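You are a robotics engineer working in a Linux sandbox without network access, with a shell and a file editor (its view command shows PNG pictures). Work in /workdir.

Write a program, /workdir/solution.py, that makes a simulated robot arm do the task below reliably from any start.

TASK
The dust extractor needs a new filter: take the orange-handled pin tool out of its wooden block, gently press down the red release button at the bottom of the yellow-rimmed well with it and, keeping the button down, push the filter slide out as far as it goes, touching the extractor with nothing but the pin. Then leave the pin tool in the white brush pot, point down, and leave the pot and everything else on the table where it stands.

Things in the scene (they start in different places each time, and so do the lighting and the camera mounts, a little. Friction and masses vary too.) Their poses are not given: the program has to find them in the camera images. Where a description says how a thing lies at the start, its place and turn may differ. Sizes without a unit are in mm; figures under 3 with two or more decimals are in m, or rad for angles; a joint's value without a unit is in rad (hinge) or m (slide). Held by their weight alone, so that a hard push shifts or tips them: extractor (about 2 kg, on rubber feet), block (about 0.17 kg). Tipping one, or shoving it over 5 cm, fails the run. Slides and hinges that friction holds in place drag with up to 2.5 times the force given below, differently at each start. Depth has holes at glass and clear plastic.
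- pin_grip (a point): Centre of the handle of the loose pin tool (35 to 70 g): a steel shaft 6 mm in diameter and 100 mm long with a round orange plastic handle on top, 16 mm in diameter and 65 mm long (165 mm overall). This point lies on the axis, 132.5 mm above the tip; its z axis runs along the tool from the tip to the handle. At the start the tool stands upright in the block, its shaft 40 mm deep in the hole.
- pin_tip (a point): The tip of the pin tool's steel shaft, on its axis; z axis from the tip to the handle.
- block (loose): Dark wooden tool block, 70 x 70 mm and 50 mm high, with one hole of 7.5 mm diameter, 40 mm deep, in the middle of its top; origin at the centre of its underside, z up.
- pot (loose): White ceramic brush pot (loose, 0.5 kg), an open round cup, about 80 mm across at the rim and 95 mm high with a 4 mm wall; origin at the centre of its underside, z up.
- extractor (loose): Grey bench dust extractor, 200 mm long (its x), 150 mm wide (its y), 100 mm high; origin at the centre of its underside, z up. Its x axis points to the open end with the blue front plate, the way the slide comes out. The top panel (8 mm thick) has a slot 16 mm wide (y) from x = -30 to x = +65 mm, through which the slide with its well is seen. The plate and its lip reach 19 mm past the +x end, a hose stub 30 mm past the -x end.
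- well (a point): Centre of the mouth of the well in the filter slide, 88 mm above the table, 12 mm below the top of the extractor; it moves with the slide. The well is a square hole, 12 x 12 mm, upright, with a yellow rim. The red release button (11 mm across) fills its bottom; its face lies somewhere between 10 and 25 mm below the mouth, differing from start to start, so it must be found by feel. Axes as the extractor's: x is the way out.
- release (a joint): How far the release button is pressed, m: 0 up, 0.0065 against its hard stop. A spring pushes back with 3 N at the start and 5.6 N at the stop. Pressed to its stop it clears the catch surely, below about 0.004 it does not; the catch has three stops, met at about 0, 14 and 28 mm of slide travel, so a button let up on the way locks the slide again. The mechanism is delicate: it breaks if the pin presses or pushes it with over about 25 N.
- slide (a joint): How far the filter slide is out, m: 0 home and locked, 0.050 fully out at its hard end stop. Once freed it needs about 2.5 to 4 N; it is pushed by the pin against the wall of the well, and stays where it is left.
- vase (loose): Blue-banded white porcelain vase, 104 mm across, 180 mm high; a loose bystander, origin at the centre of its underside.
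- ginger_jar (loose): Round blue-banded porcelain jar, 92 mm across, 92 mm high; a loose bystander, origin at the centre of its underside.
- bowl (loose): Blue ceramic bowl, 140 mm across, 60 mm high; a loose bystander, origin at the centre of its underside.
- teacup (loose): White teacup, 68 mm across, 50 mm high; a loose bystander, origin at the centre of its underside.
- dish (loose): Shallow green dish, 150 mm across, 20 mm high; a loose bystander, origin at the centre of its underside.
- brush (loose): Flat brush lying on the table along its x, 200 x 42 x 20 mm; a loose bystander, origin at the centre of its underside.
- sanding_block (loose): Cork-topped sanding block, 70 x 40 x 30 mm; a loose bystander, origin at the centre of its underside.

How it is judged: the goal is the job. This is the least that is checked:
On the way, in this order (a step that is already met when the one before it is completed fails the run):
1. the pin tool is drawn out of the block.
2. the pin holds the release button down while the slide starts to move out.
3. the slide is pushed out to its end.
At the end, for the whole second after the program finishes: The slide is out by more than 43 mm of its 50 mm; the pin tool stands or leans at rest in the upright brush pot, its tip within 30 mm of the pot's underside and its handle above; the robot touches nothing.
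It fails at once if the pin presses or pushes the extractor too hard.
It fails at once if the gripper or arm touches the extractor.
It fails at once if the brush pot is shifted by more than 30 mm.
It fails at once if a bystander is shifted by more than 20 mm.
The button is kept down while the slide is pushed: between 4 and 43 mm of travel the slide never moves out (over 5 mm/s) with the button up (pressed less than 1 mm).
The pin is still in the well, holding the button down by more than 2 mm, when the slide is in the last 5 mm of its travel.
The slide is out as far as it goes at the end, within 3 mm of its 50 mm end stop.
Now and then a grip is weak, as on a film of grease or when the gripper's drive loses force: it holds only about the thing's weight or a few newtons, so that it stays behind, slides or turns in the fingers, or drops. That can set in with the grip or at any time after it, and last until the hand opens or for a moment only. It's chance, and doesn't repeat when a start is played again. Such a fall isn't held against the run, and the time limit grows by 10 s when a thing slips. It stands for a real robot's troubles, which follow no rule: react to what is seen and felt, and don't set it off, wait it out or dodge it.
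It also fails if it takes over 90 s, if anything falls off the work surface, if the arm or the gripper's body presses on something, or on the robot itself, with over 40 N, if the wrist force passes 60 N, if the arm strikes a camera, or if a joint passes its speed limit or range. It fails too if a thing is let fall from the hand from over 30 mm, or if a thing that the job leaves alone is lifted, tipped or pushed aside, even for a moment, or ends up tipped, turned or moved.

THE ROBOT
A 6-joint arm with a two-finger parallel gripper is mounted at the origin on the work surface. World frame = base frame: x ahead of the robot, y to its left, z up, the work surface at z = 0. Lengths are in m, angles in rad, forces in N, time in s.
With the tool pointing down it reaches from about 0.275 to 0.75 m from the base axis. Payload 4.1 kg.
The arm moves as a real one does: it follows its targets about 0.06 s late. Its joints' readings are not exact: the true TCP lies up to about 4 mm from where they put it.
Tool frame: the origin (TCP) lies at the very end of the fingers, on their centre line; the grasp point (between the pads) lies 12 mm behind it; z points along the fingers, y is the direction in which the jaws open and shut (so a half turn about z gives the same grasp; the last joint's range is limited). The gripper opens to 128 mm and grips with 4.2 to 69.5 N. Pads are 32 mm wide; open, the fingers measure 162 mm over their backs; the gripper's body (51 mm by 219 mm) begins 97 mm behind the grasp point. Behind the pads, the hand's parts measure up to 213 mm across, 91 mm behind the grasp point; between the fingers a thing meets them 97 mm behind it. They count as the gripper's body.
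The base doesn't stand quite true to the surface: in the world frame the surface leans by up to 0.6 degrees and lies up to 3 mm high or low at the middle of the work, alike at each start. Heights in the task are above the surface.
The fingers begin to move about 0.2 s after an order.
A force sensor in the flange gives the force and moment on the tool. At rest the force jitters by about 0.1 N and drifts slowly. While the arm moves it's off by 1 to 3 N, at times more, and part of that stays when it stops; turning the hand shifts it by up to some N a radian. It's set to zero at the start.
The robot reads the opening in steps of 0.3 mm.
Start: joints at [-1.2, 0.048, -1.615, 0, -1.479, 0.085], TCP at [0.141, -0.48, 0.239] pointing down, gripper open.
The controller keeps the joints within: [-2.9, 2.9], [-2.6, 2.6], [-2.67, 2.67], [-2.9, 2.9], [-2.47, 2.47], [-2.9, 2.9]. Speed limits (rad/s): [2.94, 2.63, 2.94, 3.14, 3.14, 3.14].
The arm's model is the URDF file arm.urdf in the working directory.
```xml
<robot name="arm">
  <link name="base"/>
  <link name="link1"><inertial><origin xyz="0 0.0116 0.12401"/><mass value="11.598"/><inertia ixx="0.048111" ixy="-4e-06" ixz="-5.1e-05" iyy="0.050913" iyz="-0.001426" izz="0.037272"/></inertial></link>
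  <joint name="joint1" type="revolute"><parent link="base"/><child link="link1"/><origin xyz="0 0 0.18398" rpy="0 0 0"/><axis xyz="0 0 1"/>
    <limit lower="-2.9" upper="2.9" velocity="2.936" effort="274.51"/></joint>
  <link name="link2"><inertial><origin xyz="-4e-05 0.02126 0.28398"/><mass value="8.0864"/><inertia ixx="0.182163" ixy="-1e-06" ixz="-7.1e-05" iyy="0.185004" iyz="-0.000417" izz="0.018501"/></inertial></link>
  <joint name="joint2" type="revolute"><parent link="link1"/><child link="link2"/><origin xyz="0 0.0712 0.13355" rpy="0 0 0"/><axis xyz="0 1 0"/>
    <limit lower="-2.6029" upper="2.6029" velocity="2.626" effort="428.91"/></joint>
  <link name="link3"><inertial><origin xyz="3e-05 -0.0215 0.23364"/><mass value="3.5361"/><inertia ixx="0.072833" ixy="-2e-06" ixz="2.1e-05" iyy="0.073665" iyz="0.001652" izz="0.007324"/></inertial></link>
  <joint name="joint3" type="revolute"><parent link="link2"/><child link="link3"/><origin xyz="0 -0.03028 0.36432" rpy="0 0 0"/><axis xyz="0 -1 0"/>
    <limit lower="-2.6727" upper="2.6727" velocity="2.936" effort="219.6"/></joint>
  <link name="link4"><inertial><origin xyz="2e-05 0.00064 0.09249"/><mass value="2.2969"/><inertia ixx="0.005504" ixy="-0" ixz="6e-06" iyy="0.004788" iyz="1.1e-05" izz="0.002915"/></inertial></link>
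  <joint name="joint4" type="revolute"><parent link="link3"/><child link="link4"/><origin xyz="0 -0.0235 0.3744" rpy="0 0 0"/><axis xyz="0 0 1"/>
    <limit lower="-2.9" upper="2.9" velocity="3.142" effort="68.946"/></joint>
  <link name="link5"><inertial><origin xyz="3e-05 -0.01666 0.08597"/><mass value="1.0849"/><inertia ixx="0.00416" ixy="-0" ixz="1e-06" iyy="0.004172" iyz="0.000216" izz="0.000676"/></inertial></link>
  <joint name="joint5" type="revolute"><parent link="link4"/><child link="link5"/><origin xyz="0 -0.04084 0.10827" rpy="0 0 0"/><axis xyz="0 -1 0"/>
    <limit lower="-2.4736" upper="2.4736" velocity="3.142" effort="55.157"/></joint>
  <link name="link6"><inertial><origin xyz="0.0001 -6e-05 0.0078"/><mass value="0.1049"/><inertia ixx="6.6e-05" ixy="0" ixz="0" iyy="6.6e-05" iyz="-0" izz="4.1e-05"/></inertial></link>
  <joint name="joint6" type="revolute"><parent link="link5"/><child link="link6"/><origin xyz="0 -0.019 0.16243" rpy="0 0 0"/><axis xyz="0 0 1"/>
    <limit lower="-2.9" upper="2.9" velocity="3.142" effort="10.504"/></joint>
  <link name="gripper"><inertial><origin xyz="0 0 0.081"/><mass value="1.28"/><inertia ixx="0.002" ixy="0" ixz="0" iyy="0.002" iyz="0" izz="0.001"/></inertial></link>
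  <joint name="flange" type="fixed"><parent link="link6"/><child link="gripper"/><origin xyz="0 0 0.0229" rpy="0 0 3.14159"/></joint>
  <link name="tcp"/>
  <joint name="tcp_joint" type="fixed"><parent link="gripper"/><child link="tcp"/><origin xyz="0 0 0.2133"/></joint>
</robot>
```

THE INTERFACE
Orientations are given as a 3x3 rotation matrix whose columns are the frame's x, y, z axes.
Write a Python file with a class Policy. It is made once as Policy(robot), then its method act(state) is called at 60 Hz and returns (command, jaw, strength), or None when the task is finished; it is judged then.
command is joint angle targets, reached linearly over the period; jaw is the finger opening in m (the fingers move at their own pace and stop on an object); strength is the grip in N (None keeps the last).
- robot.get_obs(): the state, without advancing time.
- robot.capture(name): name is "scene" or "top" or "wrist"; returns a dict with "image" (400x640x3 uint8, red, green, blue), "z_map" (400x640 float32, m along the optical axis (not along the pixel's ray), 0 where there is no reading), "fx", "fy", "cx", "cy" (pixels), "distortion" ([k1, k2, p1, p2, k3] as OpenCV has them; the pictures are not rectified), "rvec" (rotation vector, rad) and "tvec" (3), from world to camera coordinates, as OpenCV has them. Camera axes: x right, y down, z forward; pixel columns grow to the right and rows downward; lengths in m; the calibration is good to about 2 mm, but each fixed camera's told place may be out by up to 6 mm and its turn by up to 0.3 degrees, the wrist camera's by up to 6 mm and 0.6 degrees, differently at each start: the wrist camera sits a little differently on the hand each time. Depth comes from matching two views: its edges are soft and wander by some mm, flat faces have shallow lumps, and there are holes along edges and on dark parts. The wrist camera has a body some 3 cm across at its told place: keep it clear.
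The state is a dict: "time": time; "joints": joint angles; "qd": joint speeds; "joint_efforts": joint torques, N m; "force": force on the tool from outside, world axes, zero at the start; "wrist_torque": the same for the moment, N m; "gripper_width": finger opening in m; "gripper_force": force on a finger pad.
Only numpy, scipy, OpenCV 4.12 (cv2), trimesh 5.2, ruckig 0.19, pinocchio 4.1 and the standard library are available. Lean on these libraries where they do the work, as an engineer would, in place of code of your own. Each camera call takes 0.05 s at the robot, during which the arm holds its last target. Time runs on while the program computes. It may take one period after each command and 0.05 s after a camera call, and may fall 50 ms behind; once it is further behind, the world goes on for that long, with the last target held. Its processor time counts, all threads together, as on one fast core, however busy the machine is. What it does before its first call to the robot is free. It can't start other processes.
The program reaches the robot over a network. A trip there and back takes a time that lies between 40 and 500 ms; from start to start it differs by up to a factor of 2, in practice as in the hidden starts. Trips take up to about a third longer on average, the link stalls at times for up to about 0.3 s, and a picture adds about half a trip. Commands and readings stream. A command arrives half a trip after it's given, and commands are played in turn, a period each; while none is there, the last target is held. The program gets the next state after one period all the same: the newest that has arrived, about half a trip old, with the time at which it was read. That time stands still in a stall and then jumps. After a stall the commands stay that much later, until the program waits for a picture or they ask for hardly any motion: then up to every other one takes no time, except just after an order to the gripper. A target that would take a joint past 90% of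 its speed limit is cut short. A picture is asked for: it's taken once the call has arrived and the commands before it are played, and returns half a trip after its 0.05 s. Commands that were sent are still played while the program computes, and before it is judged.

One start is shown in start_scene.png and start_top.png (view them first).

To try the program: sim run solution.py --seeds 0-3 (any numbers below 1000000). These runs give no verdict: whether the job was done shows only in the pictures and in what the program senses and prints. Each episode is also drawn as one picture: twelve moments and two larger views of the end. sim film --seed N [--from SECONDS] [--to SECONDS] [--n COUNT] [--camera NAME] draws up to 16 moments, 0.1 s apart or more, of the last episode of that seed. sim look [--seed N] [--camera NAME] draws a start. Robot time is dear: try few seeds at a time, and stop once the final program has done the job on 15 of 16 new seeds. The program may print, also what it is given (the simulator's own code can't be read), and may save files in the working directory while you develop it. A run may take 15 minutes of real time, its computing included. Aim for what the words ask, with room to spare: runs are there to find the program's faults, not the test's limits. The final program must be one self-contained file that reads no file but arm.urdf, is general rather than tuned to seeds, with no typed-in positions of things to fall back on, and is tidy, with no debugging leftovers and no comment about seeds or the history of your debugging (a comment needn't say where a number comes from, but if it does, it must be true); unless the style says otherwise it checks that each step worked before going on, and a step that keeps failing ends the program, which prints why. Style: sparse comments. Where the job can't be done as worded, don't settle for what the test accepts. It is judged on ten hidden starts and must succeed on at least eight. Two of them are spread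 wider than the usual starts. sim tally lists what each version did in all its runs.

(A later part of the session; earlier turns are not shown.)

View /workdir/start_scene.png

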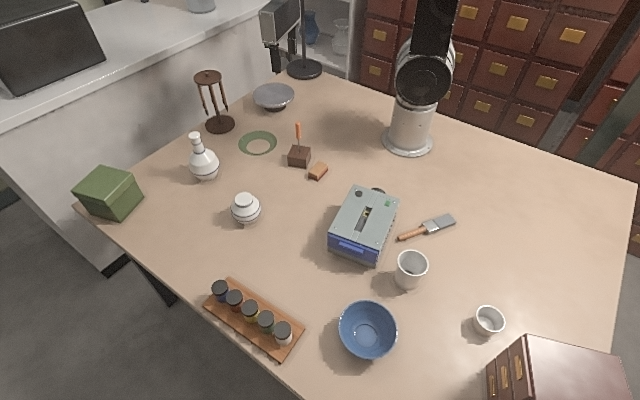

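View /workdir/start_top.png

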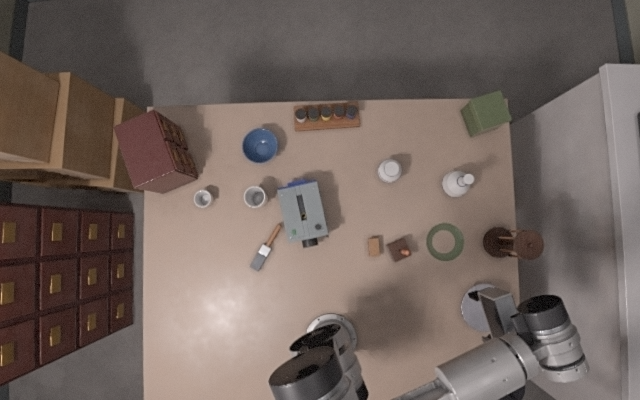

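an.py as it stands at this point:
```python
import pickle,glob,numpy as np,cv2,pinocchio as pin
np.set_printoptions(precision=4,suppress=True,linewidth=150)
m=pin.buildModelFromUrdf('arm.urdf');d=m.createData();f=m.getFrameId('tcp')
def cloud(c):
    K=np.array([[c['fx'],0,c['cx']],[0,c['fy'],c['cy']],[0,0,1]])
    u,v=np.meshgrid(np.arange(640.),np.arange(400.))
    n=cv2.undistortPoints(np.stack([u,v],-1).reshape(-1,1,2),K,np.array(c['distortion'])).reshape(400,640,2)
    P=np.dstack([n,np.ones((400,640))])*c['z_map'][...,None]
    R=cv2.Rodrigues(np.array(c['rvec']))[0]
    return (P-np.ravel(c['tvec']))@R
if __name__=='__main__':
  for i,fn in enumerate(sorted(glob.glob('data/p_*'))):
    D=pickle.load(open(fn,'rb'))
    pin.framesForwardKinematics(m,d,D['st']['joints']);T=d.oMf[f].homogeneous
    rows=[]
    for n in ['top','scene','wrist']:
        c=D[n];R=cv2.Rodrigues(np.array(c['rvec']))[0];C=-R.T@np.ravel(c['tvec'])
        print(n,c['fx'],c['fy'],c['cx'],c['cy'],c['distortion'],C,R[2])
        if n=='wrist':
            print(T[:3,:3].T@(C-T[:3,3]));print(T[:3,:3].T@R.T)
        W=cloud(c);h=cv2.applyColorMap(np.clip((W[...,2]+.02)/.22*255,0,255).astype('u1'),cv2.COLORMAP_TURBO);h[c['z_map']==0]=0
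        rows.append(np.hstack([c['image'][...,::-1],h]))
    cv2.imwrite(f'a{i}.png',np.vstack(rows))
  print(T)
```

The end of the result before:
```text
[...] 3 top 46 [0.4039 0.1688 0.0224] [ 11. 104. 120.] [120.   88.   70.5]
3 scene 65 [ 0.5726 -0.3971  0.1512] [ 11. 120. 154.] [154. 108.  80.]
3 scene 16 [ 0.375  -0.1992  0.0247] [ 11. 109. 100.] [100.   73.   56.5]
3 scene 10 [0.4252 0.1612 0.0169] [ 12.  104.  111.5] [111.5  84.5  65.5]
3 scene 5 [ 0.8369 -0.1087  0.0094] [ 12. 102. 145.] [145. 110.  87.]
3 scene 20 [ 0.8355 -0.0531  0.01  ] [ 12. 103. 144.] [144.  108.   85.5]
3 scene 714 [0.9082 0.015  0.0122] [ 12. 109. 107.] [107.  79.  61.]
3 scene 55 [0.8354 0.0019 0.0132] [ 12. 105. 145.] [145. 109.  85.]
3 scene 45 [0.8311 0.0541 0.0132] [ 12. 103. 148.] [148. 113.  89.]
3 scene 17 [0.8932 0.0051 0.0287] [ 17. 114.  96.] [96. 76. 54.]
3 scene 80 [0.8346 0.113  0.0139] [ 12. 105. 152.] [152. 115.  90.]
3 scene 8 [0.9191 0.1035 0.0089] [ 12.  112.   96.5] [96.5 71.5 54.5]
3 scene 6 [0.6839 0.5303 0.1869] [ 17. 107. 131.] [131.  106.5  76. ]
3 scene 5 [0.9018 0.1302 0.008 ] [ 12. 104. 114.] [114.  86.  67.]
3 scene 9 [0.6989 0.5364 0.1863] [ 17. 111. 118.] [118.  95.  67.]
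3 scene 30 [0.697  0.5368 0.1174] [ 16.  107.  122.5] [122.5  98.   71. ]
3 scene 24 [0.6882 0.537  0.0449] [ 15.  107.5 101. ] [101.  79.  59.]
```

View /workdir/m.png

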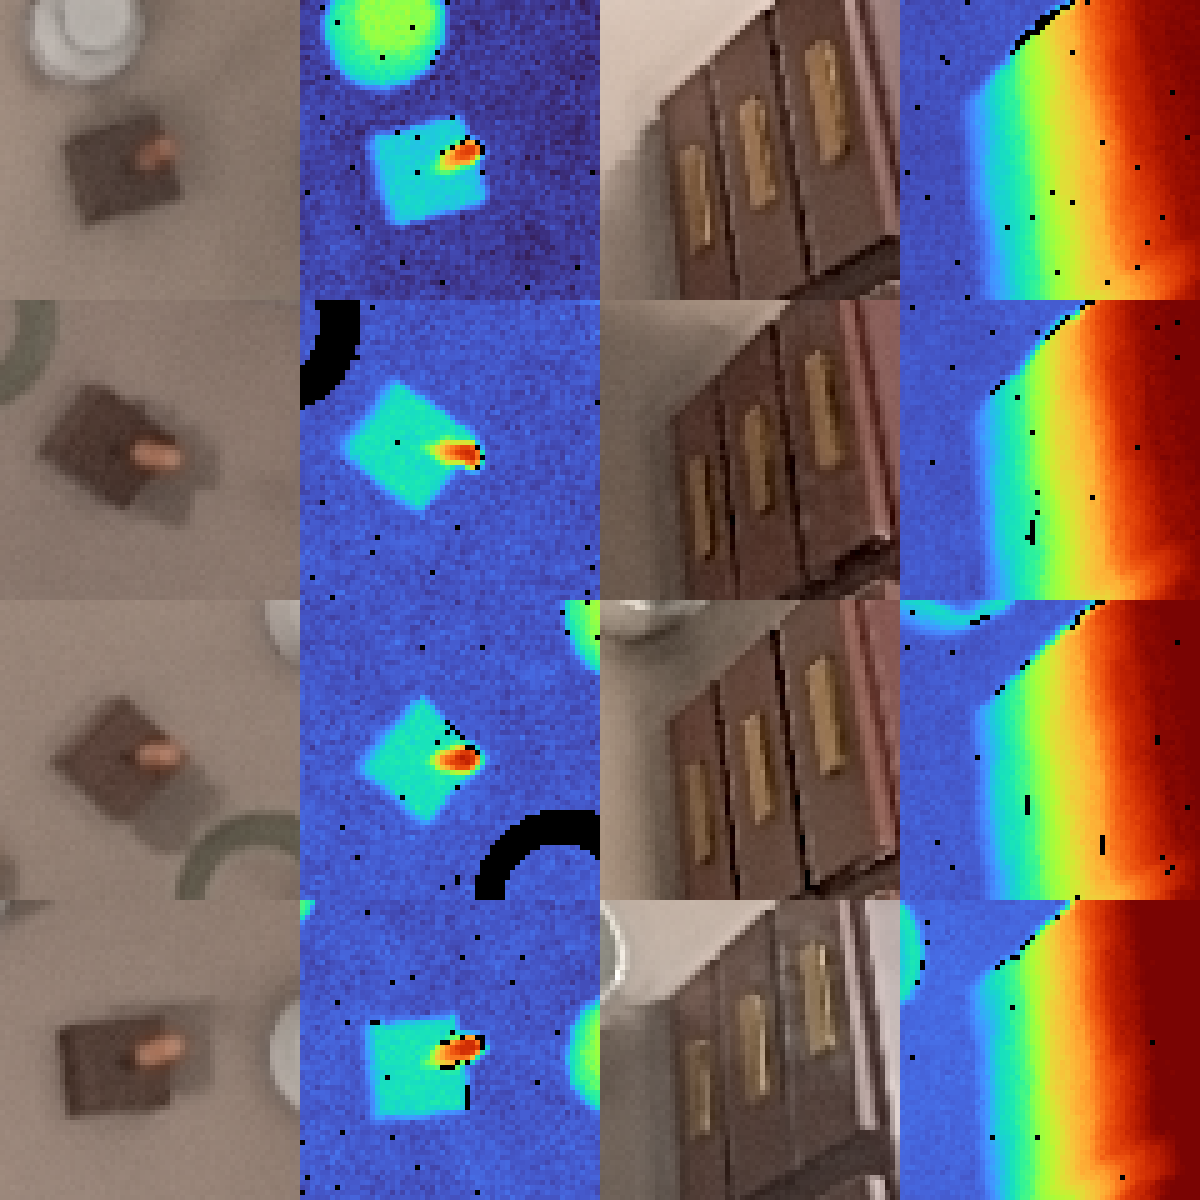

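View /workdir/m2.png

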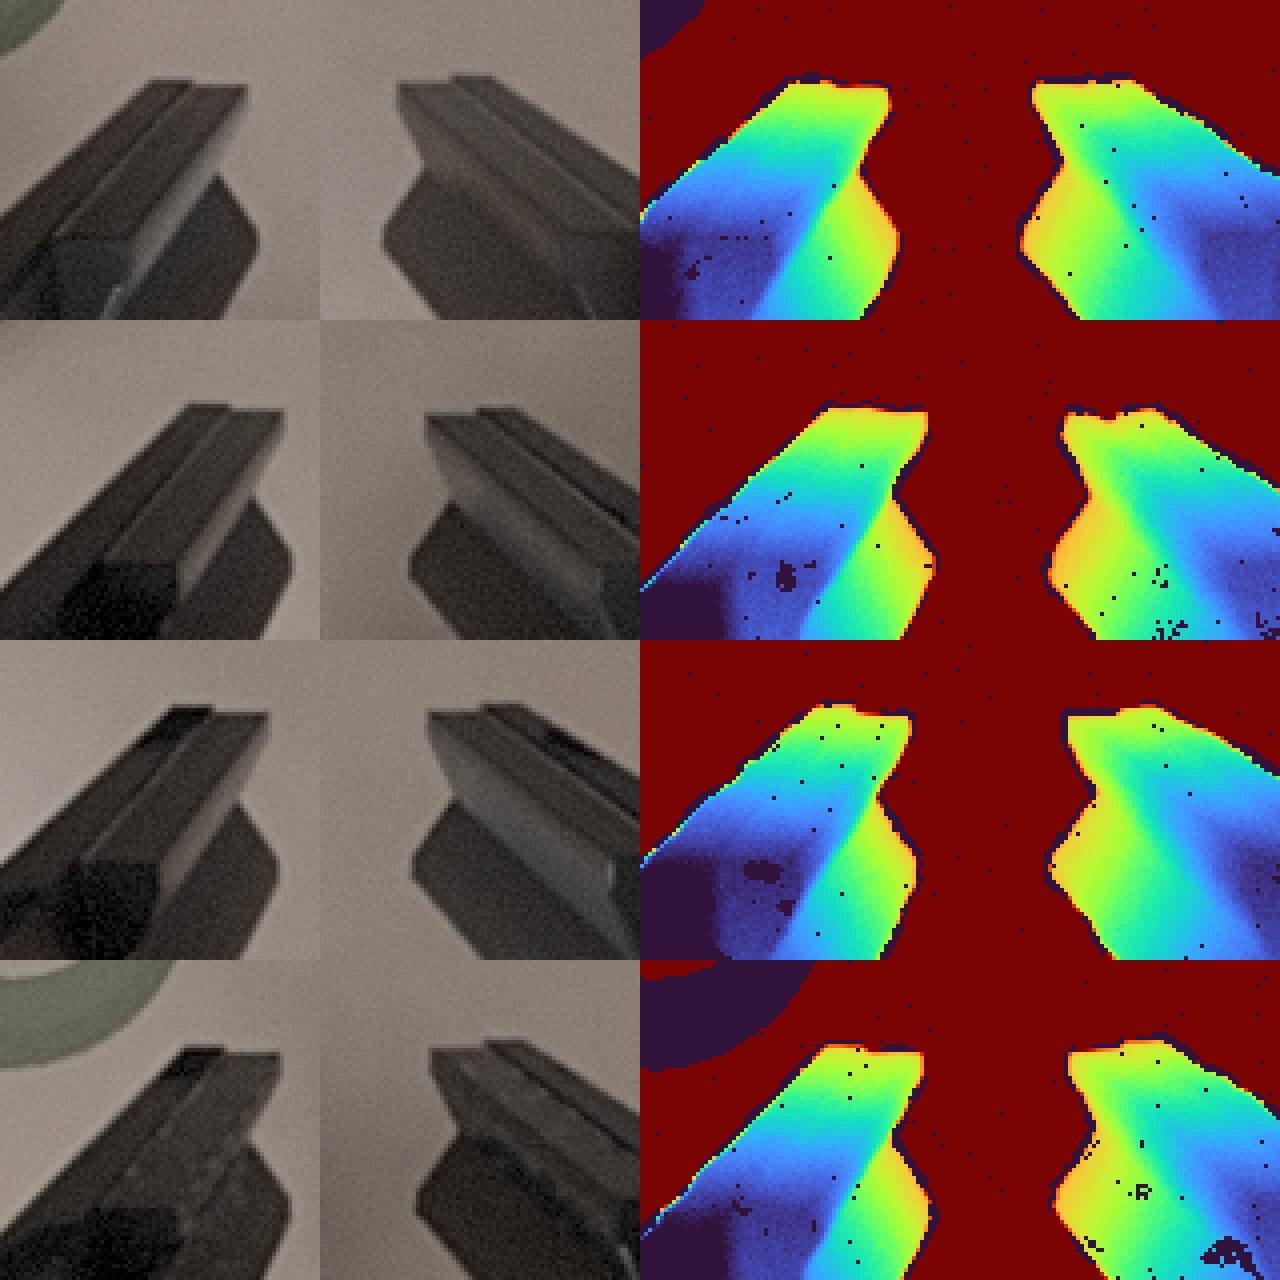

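```bash
cd /workdir; cat > an3.py <<'E'
from an import *
rows=[]
for i,fn in enumerate(sorted(glob.glob('data/p_*'))):
    D=pickle.load(open(fn,'rb'));c=D['wrist']
    pin.framesForwardKinematics(m,d,D['st']['joints']);T=d.oMf[f].homogeneous
    P=(cloud(c)[c['z_map']>0]-T[:3,3])@T[:3,:3]*1000
    P=P[(P[:,2]<20)&(P[:,2]>-80)&(abs(P[:,0])<40)]
    row=[]
    for sg in(-1,1):
      Q=P[P[:,1]*sg>0]*[1,sg,1]-[0,70,0]
      for a,b in((0,2),(1,2),(0,1)):
        im=np.full((300,240,3),255,'u1')
        for k in range(-80,50,10):
            cv2.line(im,(120+k*3,0),(120+k*3,300),(220,220,220) if k else (0,0,255));cv2.line(im,(0,(220 if b==2 else 150)+k*3),(240,(220 if b==2 else 150)+k*3),(220,220,220) if k else (0,0,255))
        u=(120+Q[:,a]*3).astype(int).clip(0,239);v=((220 if b==2 else 150)+Q[:,b]*3).astype(int).clip(0,299);im[v,u]=0;row.append(im)
    rows.append(np.hstack(row))
cv2.imwrite('m.png',np.vstack(rows))
E
python an3.py
```

View /workdir/m.png

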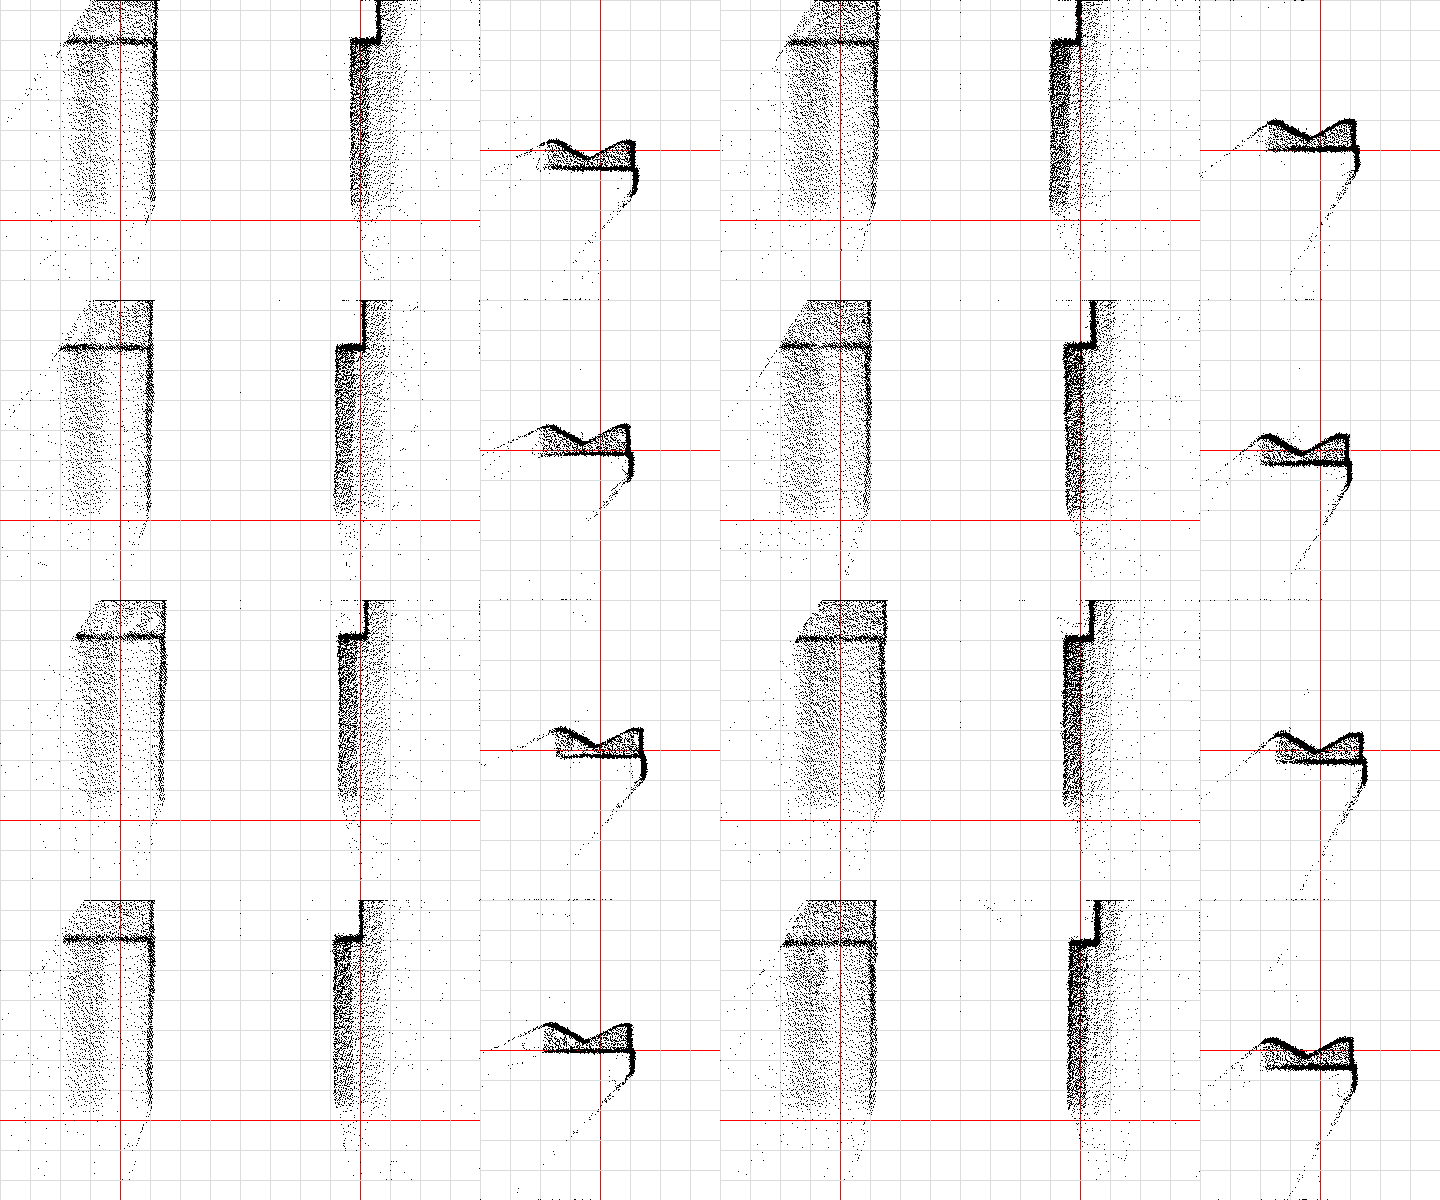

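```bash
cd /workdir; cat > an3.py <<'E'
from an import *
from scipy.optimize import least_squares
for i,fn in enumerate(sorted(glob.glob('data/p_*'))):
    D=pickle.load(open(fn,'rb'));c=D['wrist']
    pin.framesForwardKinematics(m,d,D['st']['joints']);T=d.oMf[f].homogeneous
    P=(cloud(c)[c['z_map']>0]-T[:3,3])@T[:3,:3]*1000
    P=P[(P[:,2]<20)&(P[:,2]>-80)&(abs(P[:,0])<30)&(abs(abs(P[:,1])-70)<20)]
    for sg in(-1,1):
      A=P[P[:,1]*sg>0]*[1,sg,1]
      Q=A[(A[:,2]>-50)&(A[:,2]<-12)]
      xf=np.percentile(Q[:,0],80);x0=xf-15
      for it in range(2):
        V=Q[abs(Q[:,0]-x0)<9]
        r=least_squares(lambda p:p[1]-p[2]*abs(V[:,0]-p[0]-p[3]*(V[:,2]+30))+p[4]*(V[:,2]+30)-V[:,1],[x0,70,.5,0,0],loss='soft_l1',f_scale=.3);x0=r.x[0]
      S=A[(A[:,2]<-48)&(abs(A[:,0]-x0)<10)&(abs(A[:,1]-r.x[1]-1.2)<1)]
      print(i,sg,xf-x0,r.x,np.std(r.fun),len(V),np.median(S[:,2]),len(S),np.percentile(A[abs(A[:,0]-xf)<2,2],99))
E
python an3.py
```

```text
0 -1 15.305646383268225 [-4.0815 73.1279  0.5485 -0.0074  0.0026] 0.37780651994634007 693 -59.527951973792824 152 -4.767374706609353
0 1 15.193520018994258 [-3.6515 66.509   0.5385  0.0122  0.0038] 2.334268975955549 941 -59.10115197240208 150 -4.744906092892281
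1 -1 15.08575394270234 [-5.4373 67.9801  0.5452 -0.0032 -0.0222] 2.623832375603097 654 -57.54512189250649 150 -2.9385977729851076
1 1 15.099250494926018 [-5.8784 71.5032  0.546   0.0103  0.0188] 0.45774664079266386 944 -58.43529494589461 185 -3.810284782312505
2 -1 14.972717033906086 [-1.1337 69.1033  0.5391 -0.0089  0.0008] 2.6050736468908355 640 -61.050973464155035 112 -6.628132678125804
2 1 14.916966000603304 [-0.9743 70.7669  0.5285  0.0091  0.0066] 0.43610809471610384 990 -60.45008693019176 170 -6.874644684618076
3 -1 14.757505968763855 [-4.5087 67.6651  0.5689 -0.0051  0.004 ] 3.1689337251927983 617 -60.56159846328882 191 -5.6499314008467785
3 1 15.098687706491422 [-4.3896 72.3133  0.5338 -0.0149 -0.0082] 0.4625881518060843 961 -59.05578745771969 170 -5.04618036602142
```

```bash
cd /workdir; cat > solution.py <<'E'
"""Open the extractor's filter slide with the pin tool, then leave the tool in the brush pot."""
from collections import deque

import cv2
import numpy as np
import pinocchio as pino
from scipy import ndimage
from scipy.optimize import least_squares
from scipy.spatial.transform import Rotation

DT = 1 / 60
UP = np.array([0.0, 0.0, 1.0])
PIN_LENGTH, HANDLE_LENGTH, HANDLE_RADIUS = 0.165, 0.065, 0.008
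EXTRACTOR_HEIGHT, WELL_DEPTH, POT_HEIGHT, BLOCK_HEIGHT = 0.100, 0.012, 0.095, 0.050
PAD_LENGTH, PAD_HALF_WIDTH, GROOVE_DEPTH, GROOVE_SLOPE = 0.058, 0.015, 0.0057, 0.54
GRIP_FORCE = 65.0
CELL, GRID_ORIGIN, GRID_SHAPE = 0.004, np.array([-0.1, -0.8]), (280, 400)


class Failure(Exception):
    pass


def unit(v):
    return v / np.linalg.norm(v)


def heading(angle):
    return np.array([np.cos(angle), np.sin(angle), 0.0])


def azimuth(v):
    return np.arctan2(v[1], v[0])


def frame(z, x_hint):
    y = unit(np.cross(z, x_hint))
    return np.column_stack([np.cross(y, z), y, z])


def turn(rotvec):
    return Rotation.from_rotvec(rotvec).as_matrix()


def blobs(mask, least):
    count, labels, stats, _ = cv2.connectedComponentsWithStats(mask.astype(np.uint8))
    areas = stats[:, cv2.CC_STAT_AREA]
    return [labels == i for i in np.argsort(-areas) if i and areas[i] >= least]


def fit_plane(points, tolerances):
    """Coefficients of z = a x + b y + c for the dominant near-level plane."""
    design = np.column_stack([points[:, :2], np.ones(len(points))])
    plane = np.array([0, 0, np.median(points[:, 2])])
    for tolerance in tolerances:
        near = abs(design @ plane - points[:, 2]) < tolerance
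        plane = np.linalg.lstsq(design[near], points[near, 2], rcond=None)[0]
    return plane


def plane_z(plane, p):
    return p[..., 0] * plane[0] + p[..., 1] * plane[1] + plane[2]


def cells(points):
    index = ((points[:, :2] - GRID_ORIGIN) / CELL).astype(int)
    return tuple(np.clip(index, 0, np.array(GRID_SHAPE) - 1).T)


class Arm:
    def __init__(self):
        self.model = pino.buildModelFromUrdf("arm.urdf")
        self.data = self.model.createData()
        self.tcp = self.model.getFrameId("tcp")

    def fk(self, q):
        pino.framesForwardKinematics(self.model, self.data, np.asarray(q))
        pose = self.data.oMf[self.tcp]
        return pose.translation.copy(), pose.rotation.copy()

    def ik(self, p, R, q):
        for _ in range(40):
            p_now, R_now = self.fk(q)
            error = np.r_[p - p_now, pino.log3(R @ R_now.T)]
            if np.linalg.norm(error) < 1e-6:
                inside = (abs(q) < self.model.upperPositionLimit - 0.04).all()
                return q if inside else None
            J = pino.computeFrameJacobian(self.model, self.data, q, self.tcp, pino.LOCAL_WORLD_ALIGNED)
            step = np.linalg.solve(J.T @ J + 1e-6 * np.eye(6), J.T @ error)
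            q = q + step / max(1.0, abs(step).max() / 0.4)
        return None


class View:
    """One picture with its pixels placed in the world."""
    ray_cache = {}

    def __init__(self, shot):
        self.K = np.array([[shot["fx"], 0, shot["cx"]], [0, shot["fy"], shot["cy"]], [0, 0, 1]])
        self.distortion = np.array(shot["distortion"], float)
        self.R = turn(np.ravel(shot["rvec"])).T
        self.origin = -self.R @ np.ravel(shot["tvec"])
        self.rgb = shot["image"].astype(np.float32)
        self.depth = shot["z_map"]
        self.valid = self.depth > 0
        key = self.K.tobytes() + self.distortion.tobytes()
        if key not in self.ray_cache:
            rows, columns = np.indices(self.depth.shape, np.float32)
            rays = self.undistort(np.dstack([columns, rows]))
            self.ray_cache[key] = rays.reshape(*self.depth.shape, 3).astype(np.float32)
        self.rays = self.ray_cache[key]
        self.place(self.origin, self.R)

    def place(self, origin, R):
        self.origin, self.R = origin, R
        self.points = cv2.transform(self.rays * self.depth[..., None], np.column_stack([R, origin]))

    def undistort(self, pixels):
        flat = cv2.undistortPoints(np.reshape(pixels, (-1, 1, 2)), self.K, self.distortion)[:, 0]
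        return np.column_stack([flat, np.ones(len(flat))])

    def project(self, points):
        local = (np.reshape(points, (-1, 3)) - self.origin) @ self.R
        x, y = local[:, 0] / local[:, 2], local[:, 1] / local[:, 2]
        k1, k2, p1, p2, k3 = self.distortion
        r2 = x * x + y * y
        gain = 1 + r2 * (k1 + r2 * (k2 + r2 * k3))
        u = x * gain + 2 * p1 * x * y + p2 * (r2 + 2 * x * x)
        v = y * gain + 2 * p2 * x * y + p1 * (r2 + 2 * y * y)
        return np.column_stack([u, v]) * np.diag(self.K)[:2] + self.K[:2, 2]

    def sample(self, points):
        """Colours seen at a 2-D array of world points."""
        pixels = self.project(points).reshape(*points.shape[:2], 2).astype(np.float32)
        return cv2.remap(self.rgb, pixels, None, cv2.INTER_LINEAR, borderMode=cv2.BORDER_REPLICATE)

    def near(self, centre, radius):
        dx, dy = self.points[..., 0] - centre[0], self.points[..., 1] - centre[1]
        return self.valid & (dx * dx + dy * dy < radius ** 2)

    def orange(self):
        r, g, b = cv2.split(self.rgb)
        return self.valid & (r > 1.25 * g) & (g > 1.05 * b) & (r > 45)


def calibrate_wrist(view, p, R, opening):
    """The wrist camera's pose in the tool frame, corrected so that the pads' grooves appear where they are."""
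    points = (view.points[view.valid] - p) @ R
    apex_y = opening / 2 + GROOVE_DEPTH
    points = points[(points[:, 2] < 0) & (abs(points[:, 0]) < 0.03) & (abs(abs(points[:, 1]) - apex_y) < 0.02)]
    marks = []
    for side in (-1, 1):
        finger = points[points[:, 1] * side > 0] * [1, side, 1]
        pad = finger[(finger[:, 2] > -0.048) & (finger[:, 2] < -0.012)]
        if len(pad) < 300:
            raise Failure("the wrist camera does not see the fingers")
        apex = [np.percentile(pad[:, 0], 80) - PAD_HALF_WIDTH, apex_y]
        for _ in range(2):
            groove = pad[abs(pad[:, 0] - apex[0]) < 0.009]
            apex = least_squares(lambda a: a[1] - GROOVE_SLOPE * abs(groove[:, 0] - a[0]) - groove[:, 1],
                                 apex, loss="soft_l1", f_scale=3e-4, x_scale=1e-3).x
        heel = finger[(finger[:, 2] < -0.048) & (abs(finger[:, 0] - apex[0]) < 0.01)
                      & (abs(finger[:, 1] - apex[1] - 0.001) < 0.001)]
        marks.append([apex[0], side * apex[1], np.median(heel[:, 2]) + PAD_LENGTH])
    marks = np.array(marks)
    twist = turn(UP * (np.pi / 2 - azimuth(marks[1] - marks[0])))
    return twist @ ((view.origin - p) @ R - marks.mean(0)), twist @ R.T @ view.R


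class Scene:
    """The table as the fixed cameras see it."""

    def __init__(self, views):
        self.views, self.heights, planes = views, [], []
        self.height_map = np.zeros(GRID_SHAPE)
        for view in views:
            x, y, z = cv2.split(view.points)
            reach = np.hypot(x, y)
            inside = view.valid & (x > 0.05) & (reach > 0.17) & (reach < 0.85)
            planes.append(fit_plane(view.points[inside & (abs(z) < 0.03)][::10], (0.015, 0.008, 0.005)))
            height = np.where(inside & (z < 0.3), z - plane_z(planes[-1], view.points), -1)
            self.heights.append(height)
            np.maximum.at(self.height_map, cells(view.points[height > 0]), height[height > 0])
        self.table = np.mean(planes, 0)

    def at_height(self, xy, height):
        return np.array([xy[0], xy[1], plane_z(self.table, np.asarray(xy)) + height])

    def extractor(self):
        """Centre of the top panel and the way out."""
        view, height = self.views[0], self.heights[0]
        lid = cv2.morphologyEx((abs(height - EXTRACTOR_HEIGHT) < 0.014).astype(np.uint8), cv2.MORPH_CLOSE, np.ones((2, 2)))
        for blob in blobs(cv2.morphologyEx(lid, cv2.MORPH_OPEN, np.ones((11, 11))) & 1, 600) + []:
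            pass
        return None
E
python - <<'E'
import re
s=open('/workdir/solution.py').read()
s=s[:s.index('    def extractor(self):')]
s+='''    def occupancy(self, low, high, count=2):
        grid = np.zeros(GRID_SHAPE, np.float32)
        for view, height in zip(self.views[:count], self.heights):
            grid[cells(view.points[(height > low) & (height < high)])] = 1
        return grid

    def extractor(self):
        """Centre of the top panel and the way out."""
        lid = cv2.morphologyEx(self.occupancy(0.086, 0.114), cv2.MORPH_CLOSE, np.ones((2, 2)))
        lid = ndimage.binary_fill_holes(lid).astype(np.uint8)
        disc = cv2.getStructuringElement(cv2.MORPH_ELLIPSE, (19, 19))
        for blob in blobs(cv2.morphologyEx(lid, cv2.MORPH_OPEN, disc), 1200):
            xy = (np.argwhere(blob) + 0.5) * CELL + GRID_ORIGIN
            centre, size, angle = cv2.minAreaRect(xy.astype(np.float32))
            if abs(max(size) - 0.21) > 0.035 or abs(min(size) - 0.155) > 0.025:
                continue
            out = heading(np.radians(angle) + (np.pi / 2 if size[1] > size[0] else 0))
            centre = self.at_height(centre, EXTRACTOR_HEIGHT)
            vote = 0
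            for view, height in zip(self.views, self.heights):
                r, g, b = cv2.split(view.rgb)
                offset = view.points[(height > 0.02) & (b > 1.3 * r) & (b > 1.25 * g)] - centre
                along, across = offset @ out, offset @ np.cross(UP, out)
                vote += np.sign(along[(abs(across) < 0.07) & (abs(abs(along) - 0.105) < 0.025)]).sum()
            if abs(vote) > 10:
                return centre, out * np.sign(vote)
        raise Failure("cannot find the extractor")

    def pot(self):
        """Centre of the rim: a hollow ring of the right size and height."""
        radius = np.hypot(*(np.indices((29, 29)) - 14)) * CELL
        ring, hollow = abs(radius - 0.037) < 0.005, radius < 0.022
        kernel = ring / ring.sum() - 2 * hollow / hollow.sum()
        score = cv2.filter2D(self.occupancy(0.068, 0.108), -1, kernel)
        score[cv2.dilate(self.occupancy(0.12, 0.3), (radius < 0.04).astype(np.uint8)) > 0] = 0
        best = np.array(np.unravel_index(score.argmax(), GRID_SHAPE))
        if score.max() < 0.35:
            raise Failure("cannot find the brush pot")
        return self.at_height((best + 0.5) * CELL + GRID_ORIGIN, POT_HEIGHT)

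    def standing_pin(self):
        """Top of the orange handle that stands alone above a block-high platform."""
        radius = np.hypot(*(np.indices((21, 21)) - 10)) * CELL
        platform = (radius > 0.014) & (radius < 0.03)
        support = cv2.filter2D(self.occupancy(0.038, 0.062), -1, platform / platform.sum())
        found = []
        for view, height in zip(self.views, self.heights):
            for blob in blobs(view.orange() & (height > 0.1) & (height < 0.19), 6):
                points = view.points[blob]
                xy = np.median(points[points[:, 2] >= np.median(points[:, 2]), :2], 0)
                if np.ptp(points[:, :2], axis=0).max() < 0.07:
                    found.append((support[cells(xy[None])][0], xy))
        score, xy = max(found, key=lambda f: f[0], default=(0, None))
        return self.at_height(xy, 0.01 + PIN_LENGTH) if score > 0.5 else None
'''
open('/workdir/base.py','w').write(s)
E
cat > t1.py <<'E'
exec(open('base.py').read())
import pickle,glob,time
np.set_printoptions(precision=4,suppress=True,linewidth=150)
arm=Arm()
for fn in sorted(glob.glob('data/p_*')):
    D=pickle.load(open(fn,'rb'));t=time.process_time()
    S=Scene([View(D['top']),View(D['scene'])])
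    print(S.table,S.extractor(),S.pot(),S.standing_pin(),time.process_time()-t)
    print(calibrate_wrist(View(D['wrist']),*arm.fk(D['st']['joints']),D['st']['gripper_width'])[0],time.process_time()-t)
E
python t1.py
```

```text
[-0.0062  0.0083 -0.0002] (array([0.4497, 0.1686, 0.0984]), array([0.8533, 0.5214, 0.    ])) [0.386  0.398  0.0957] [ 0.5668 -0.3103  0.1687] 0.133925823
[ 0.0794 -0.0114 -0.1918] 0.23630820099999994
[-0.0045  0.0072  0.0023] (array([0.4985, 0.0869, 0.1007]), array([ 0.8838, -0.4679, -0.    ])) [0.482  0.438  0.0983] [ 0.365  -0.4163  0.1726] 0.2532221349999999
[ 0.0811 -0.0169 -0.1932] 0.3185936759999999
[-0.0053  0.0016  0.0047] (array([ 0.4564, -0.0217,  0.1023]), array([0.9939, 0.1104, 0.    ])) [0.49   0.27   0.0976] [ 0.4769 -0.3568  0.1766] 0.22109990999999996
[ 0.0766 -0.0157 -0.1903] 0.28483441899999984
[-0.008   0.0069  0.0082] (array([ 0.476 , -0.0492,  0.1041]), array([ 0.8376, -0.5463, -0.    ])) [0.446  0.246  0.1013] [ 0.5777 -0.3949  0.1759] 0.22141930200000015
[ 0.0799 -0.0172 -0.1914] 0.30027104400000004
```

```bash
cd /workdir; cat > motion.py <<'E'


class Robot:
    """Motion and sensing; the moving methods are generators that yield once per control period."""

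    def __init__(self, link):
        self.link, self.arm = link, Arm()
        self.jaw, self.strength = 0.128, GRIP_FORCE
        self.q = self.mount = None
        self.history = deque(maxlen=240)

    def update(self, state):
        self.state = state
        if self.q is None:
            self.q = np.array(state["joints"])
            self.p, self.R = self.arm.fk(self.q)
        if not self.history or state["time"] > self.history[-1][0]:
            self.history.append((state["time"], self.arm.fk(state["joints"])[0], np.array(state["force"])))

    @property
    def time(self):
        return self.state["time"]

    def recent(self, count):
        """Mean measured position and force over the last few readings."""
        _, positions, forces = zip(*(self.history[-i - 1] for i in range(min(count, len(self.history)))))
        return np.mean(positions, 0), np.mean(forces, 0)

    def command(self, p, R):
        q = self.arm.ik(p, R, self.q)
        if q is None or abs(q - self.q).max() > 2.6 * DT:
            raise Failure("a pose is out of the arm's reach")
        self.q, self.p, self.R = q, p, R

    def wait(self, seconds):
        end = self.time + seconds
        while self.time < end:
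            yield

    def settle(self, seconds=0.1):
        """Wait until the readings show the arm at rest on its target."""
        end = self.time + 1.5
        while self.time < end and (np.linalg.norm(self.recent(1)[0] - self.p) > 0.001
                                   or abs(self.state["qd"]).max() > 0.006):
            yield
        yield from self.wait(seconds)

    def move(self, p, R=None, speed=0.25, swing=False):
        """A smooth straight move, or with swing an arc round the base."""
        p0, R0, R = self.p, self.R, self.R if R is None else R
        sweep = azimuth(p) - azimuth(p0) if swing else 0.0
        unswung = turn(-sweep * UP)
        p1, spin = unswung @ p, pino.log3(unswung @ R @ R0.T)
        if abs(spin[2]) > 1.5 and abs(self.q[5] - spin[2]) > 2.9:
            spin = spin * (1 - 2 * np.pi / np.linalg.norm(spin))
        length = np.hypot(np.linalg.norm(p1 - p0), sweep * np.hypot(*p[:2]))
        angle = max(np.linalg.norm(spin), abs(sweep))
        duration = max(1.5 * length / speed, np.sqrt(6 * length / 1.5), angle / 1.1, np.sqrt(angle), 0.15)
        steps = int(duration / DT) + 1
        for t in np.arange(1, steps + 1) / steps:
            s = t - np.sin(2 * np.pi * t) / (2 * np.pi)
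            swung = pino.exp3(s * sweep * UP)
            self.command(swung @ (p0 + s * (p1 - p0)), swung @ pino.exp3(s * spin) @ R0)
            yield

    def look(self):
        for _ in range(12):
            yield
        view = View(self.link.capture("wrist"))
        self.update(self.link.get_obs())
        p, R = self.arm.fk(self.state["joints"])
        if self.mount is None:
            self.mount = calibrate_wrist(view, p, R, self.state["gripper_width"])
            self.told_mount = (view.origin - p) @ R, R.T @ view.R
        view.tool_R = view.R @ self.told_mount[1].T
        view.tool_p = view.origin - view.tool_R @ self.told_mount[0]
        view.place(view.tool_p + view.tool_R @ self.mount[0], view.tool_R @ self.mount[1])
        return view

    def survey(self):
        return Scene([View(self.link.capture(name)) for name in ("top", "scene")])
E
cat > explore.py <<'E'
class Policy:
    def __init__(self, robot):
        self.robot = Robot(robot); self.steps=self.run()
    def act(self, state):
        self.robot.update(state)
        try: next(self.steps)
        except StopIteration: return None
        return self.robot.q, self.robot.jaw, self.robot.strength
    def run(self):
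        r=self.robot
        yield from r.look()
        S=r.survey(); c,out=S.extractor(); pot=S.pot(); top=S.standing_pin()
        R=frame(-UP,np.cross(UP,out))
        yield from r.move(r.p+0.07*UP)
        r.jaw=0.05
        yield from r.move(top+0.11*UP,R,speed=.5,swing=True)
        yield from r.move(top+0.03*UP)
        v=yield from r.look()
        m=v.near(top,.03)&(v.points[...,2]>top[2]-.015)&(v.points[...,2]<top[2]+.012)&v.orange()
        P=v.points[m]; z=np.percentile(P[:,2],80); P=P[P[:,2]>z-.002]; t=np.median(P,0); print(top,t,len(P))
        yield from r.move(t-0.06*UP,speed=.12)
        v=yield from r.look()
        r.jaw=0.0
        yield from r.wait(1.5)
        print(r.state)
        v=yield from r.look()
        yield from r.move(r.p+0.06*UP,speed=.08)
        v=yield from r.look()
        yield from r.move(r.p+0.08*UP)
        w=c-0.015*out
        yield from r.move(w+0.15*UP,swing=True,speed=.4)
        v=yield from r.look()
        yield from r.move(w+0.125*UP)
        v=yield from r.look()
        for i in range(120):
            r.command(r.p-0.005*DT*UP,r.R); yield
        v=yield from r.look()
        for i in range(120):
            r.command(r.p+0.015*DT*out,r.R); yield
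        yield from r.wait(.8)
        yield from r.move(w+0.16*UP)
        yield from r.move(pot+0.16*UP,swing=True)
        v=yield from r.look()
E
cat > devtail.py <<'E'

import pickle as _pk, time as _tm
_P=Policy
class _Link:
    def __init__(s,r): s.r=r; s.shots=[]
    def get_obs(s): return s.r.get_obs()
    def capture(s,n):
        c=s.r.capture(n); s.shots.append((n,c,s.r.get_obs())); return c
class Policy(_P):
    def __init__(s,robot):
        s._l=_Link(robot); s._log=[]; super().__init__(s._l)
    def act(s,st):
        try: o=super().act(st)
        except Exception:
            import traceback; traceback.print_exc(); o=None
        r=s.robot
        s._log.append((st,r.p.copy(),r.jaw))
        if o is None:
            fn=f'data/r_{_tm.time_ns()%10**13//10**6}.pk'; print(fn)
            _pk.dump(dict(shots=s._l.shots,log=s._log,mount=r.mount,told=r.told_mount),open(fn,'wb'))
        return o
E
cat base.py motion.py explore.py devtail.py > dev.py; sim run dev.py --seeds 1-2
```

```text
seed 1: ran (22.52 s, 0.14 s of it while the program computed)
  peaks (forces smoothed over 0.04 s; joint_speed as a share of its limit): {'wrist_N': 3.15, 'joint_speed': 0.7}
  printed:
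    [ 0.56863904 -0.3098751   0.16877689] [ 0.56188923 -0.3118068   0.1724444 ] 214
    {'time': 7.9583, 'joints': array([-4.40594602e-01,  5.01495175e-01, -1.33274902e+00, -1.09043413e-05,
           -1.30689889e+00, -2.50529586e+00]), 'qd': array([ 2.11493580e-04, -1.44747560e-05, -1.52080778e-04, -1.85185071e-04,
           -7.92647405e-04,  2.16183344e-04]), 'joint_efforts': array([ -1.42984941, -57.31076715,  26.3768913 ,  -2.23431618,
             0.25112126,  -0.12832037]), 'force': array([-10.08451117,  10.84488752,   1.84609796]), 'wrist_torque': array([ 0.08101873, -0.08108862,  0.11911291]), 'gripper_force': 64.99506924301386, 'gripper_width': 0.0147}
    data/r_5871928.pk
seed 2: ran (23.84 s, 0.14 s of it while the program computed)
  peaks (forces smoothed over 0.04 s; joint_speed as a share of its limit): {'wrist_N': 3.05, 'joint_speed': 0.7}
  printed:
    [ 0.37181875 -0.42142618  0.1723431 ] [ 0.36410037 -0.42193112  0.17348512] 197
    {'time': 7.7, 'joints': array([-7.82696069e-01,  2.74746891e-01, -1.62478933e+00, -9.52318138e-05,
           -1.24149540e+00, -1.86349661e+00]), 'qd': array([-3.64476566e-04,  7.29744096e-04, -1.93593445e-04, -5.12617501e-05,
            5.30161045e-04,  4.20995401e-04]), 'joint_efforts': array([ -1.09695906, -46.38151265,  26.23353141,  -2.16357186,
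             0.22333141,  -0.16072004]), 'force': array([-3.09112148,  4.15617764,  1.61335594]), 'wrist_torque': array([-0.08375873, -0.1240307 ,  0.02013734]), 'gripper_force': 64.91776557639241, 'gripper_width': 0.0147}
    data/r_5878287.pk
seed 1 drawn, picture: /workdir/pics/film_6_1.png
seed 2 drawn, picture: /workdir/pics/film_6_2.png
2 run
```

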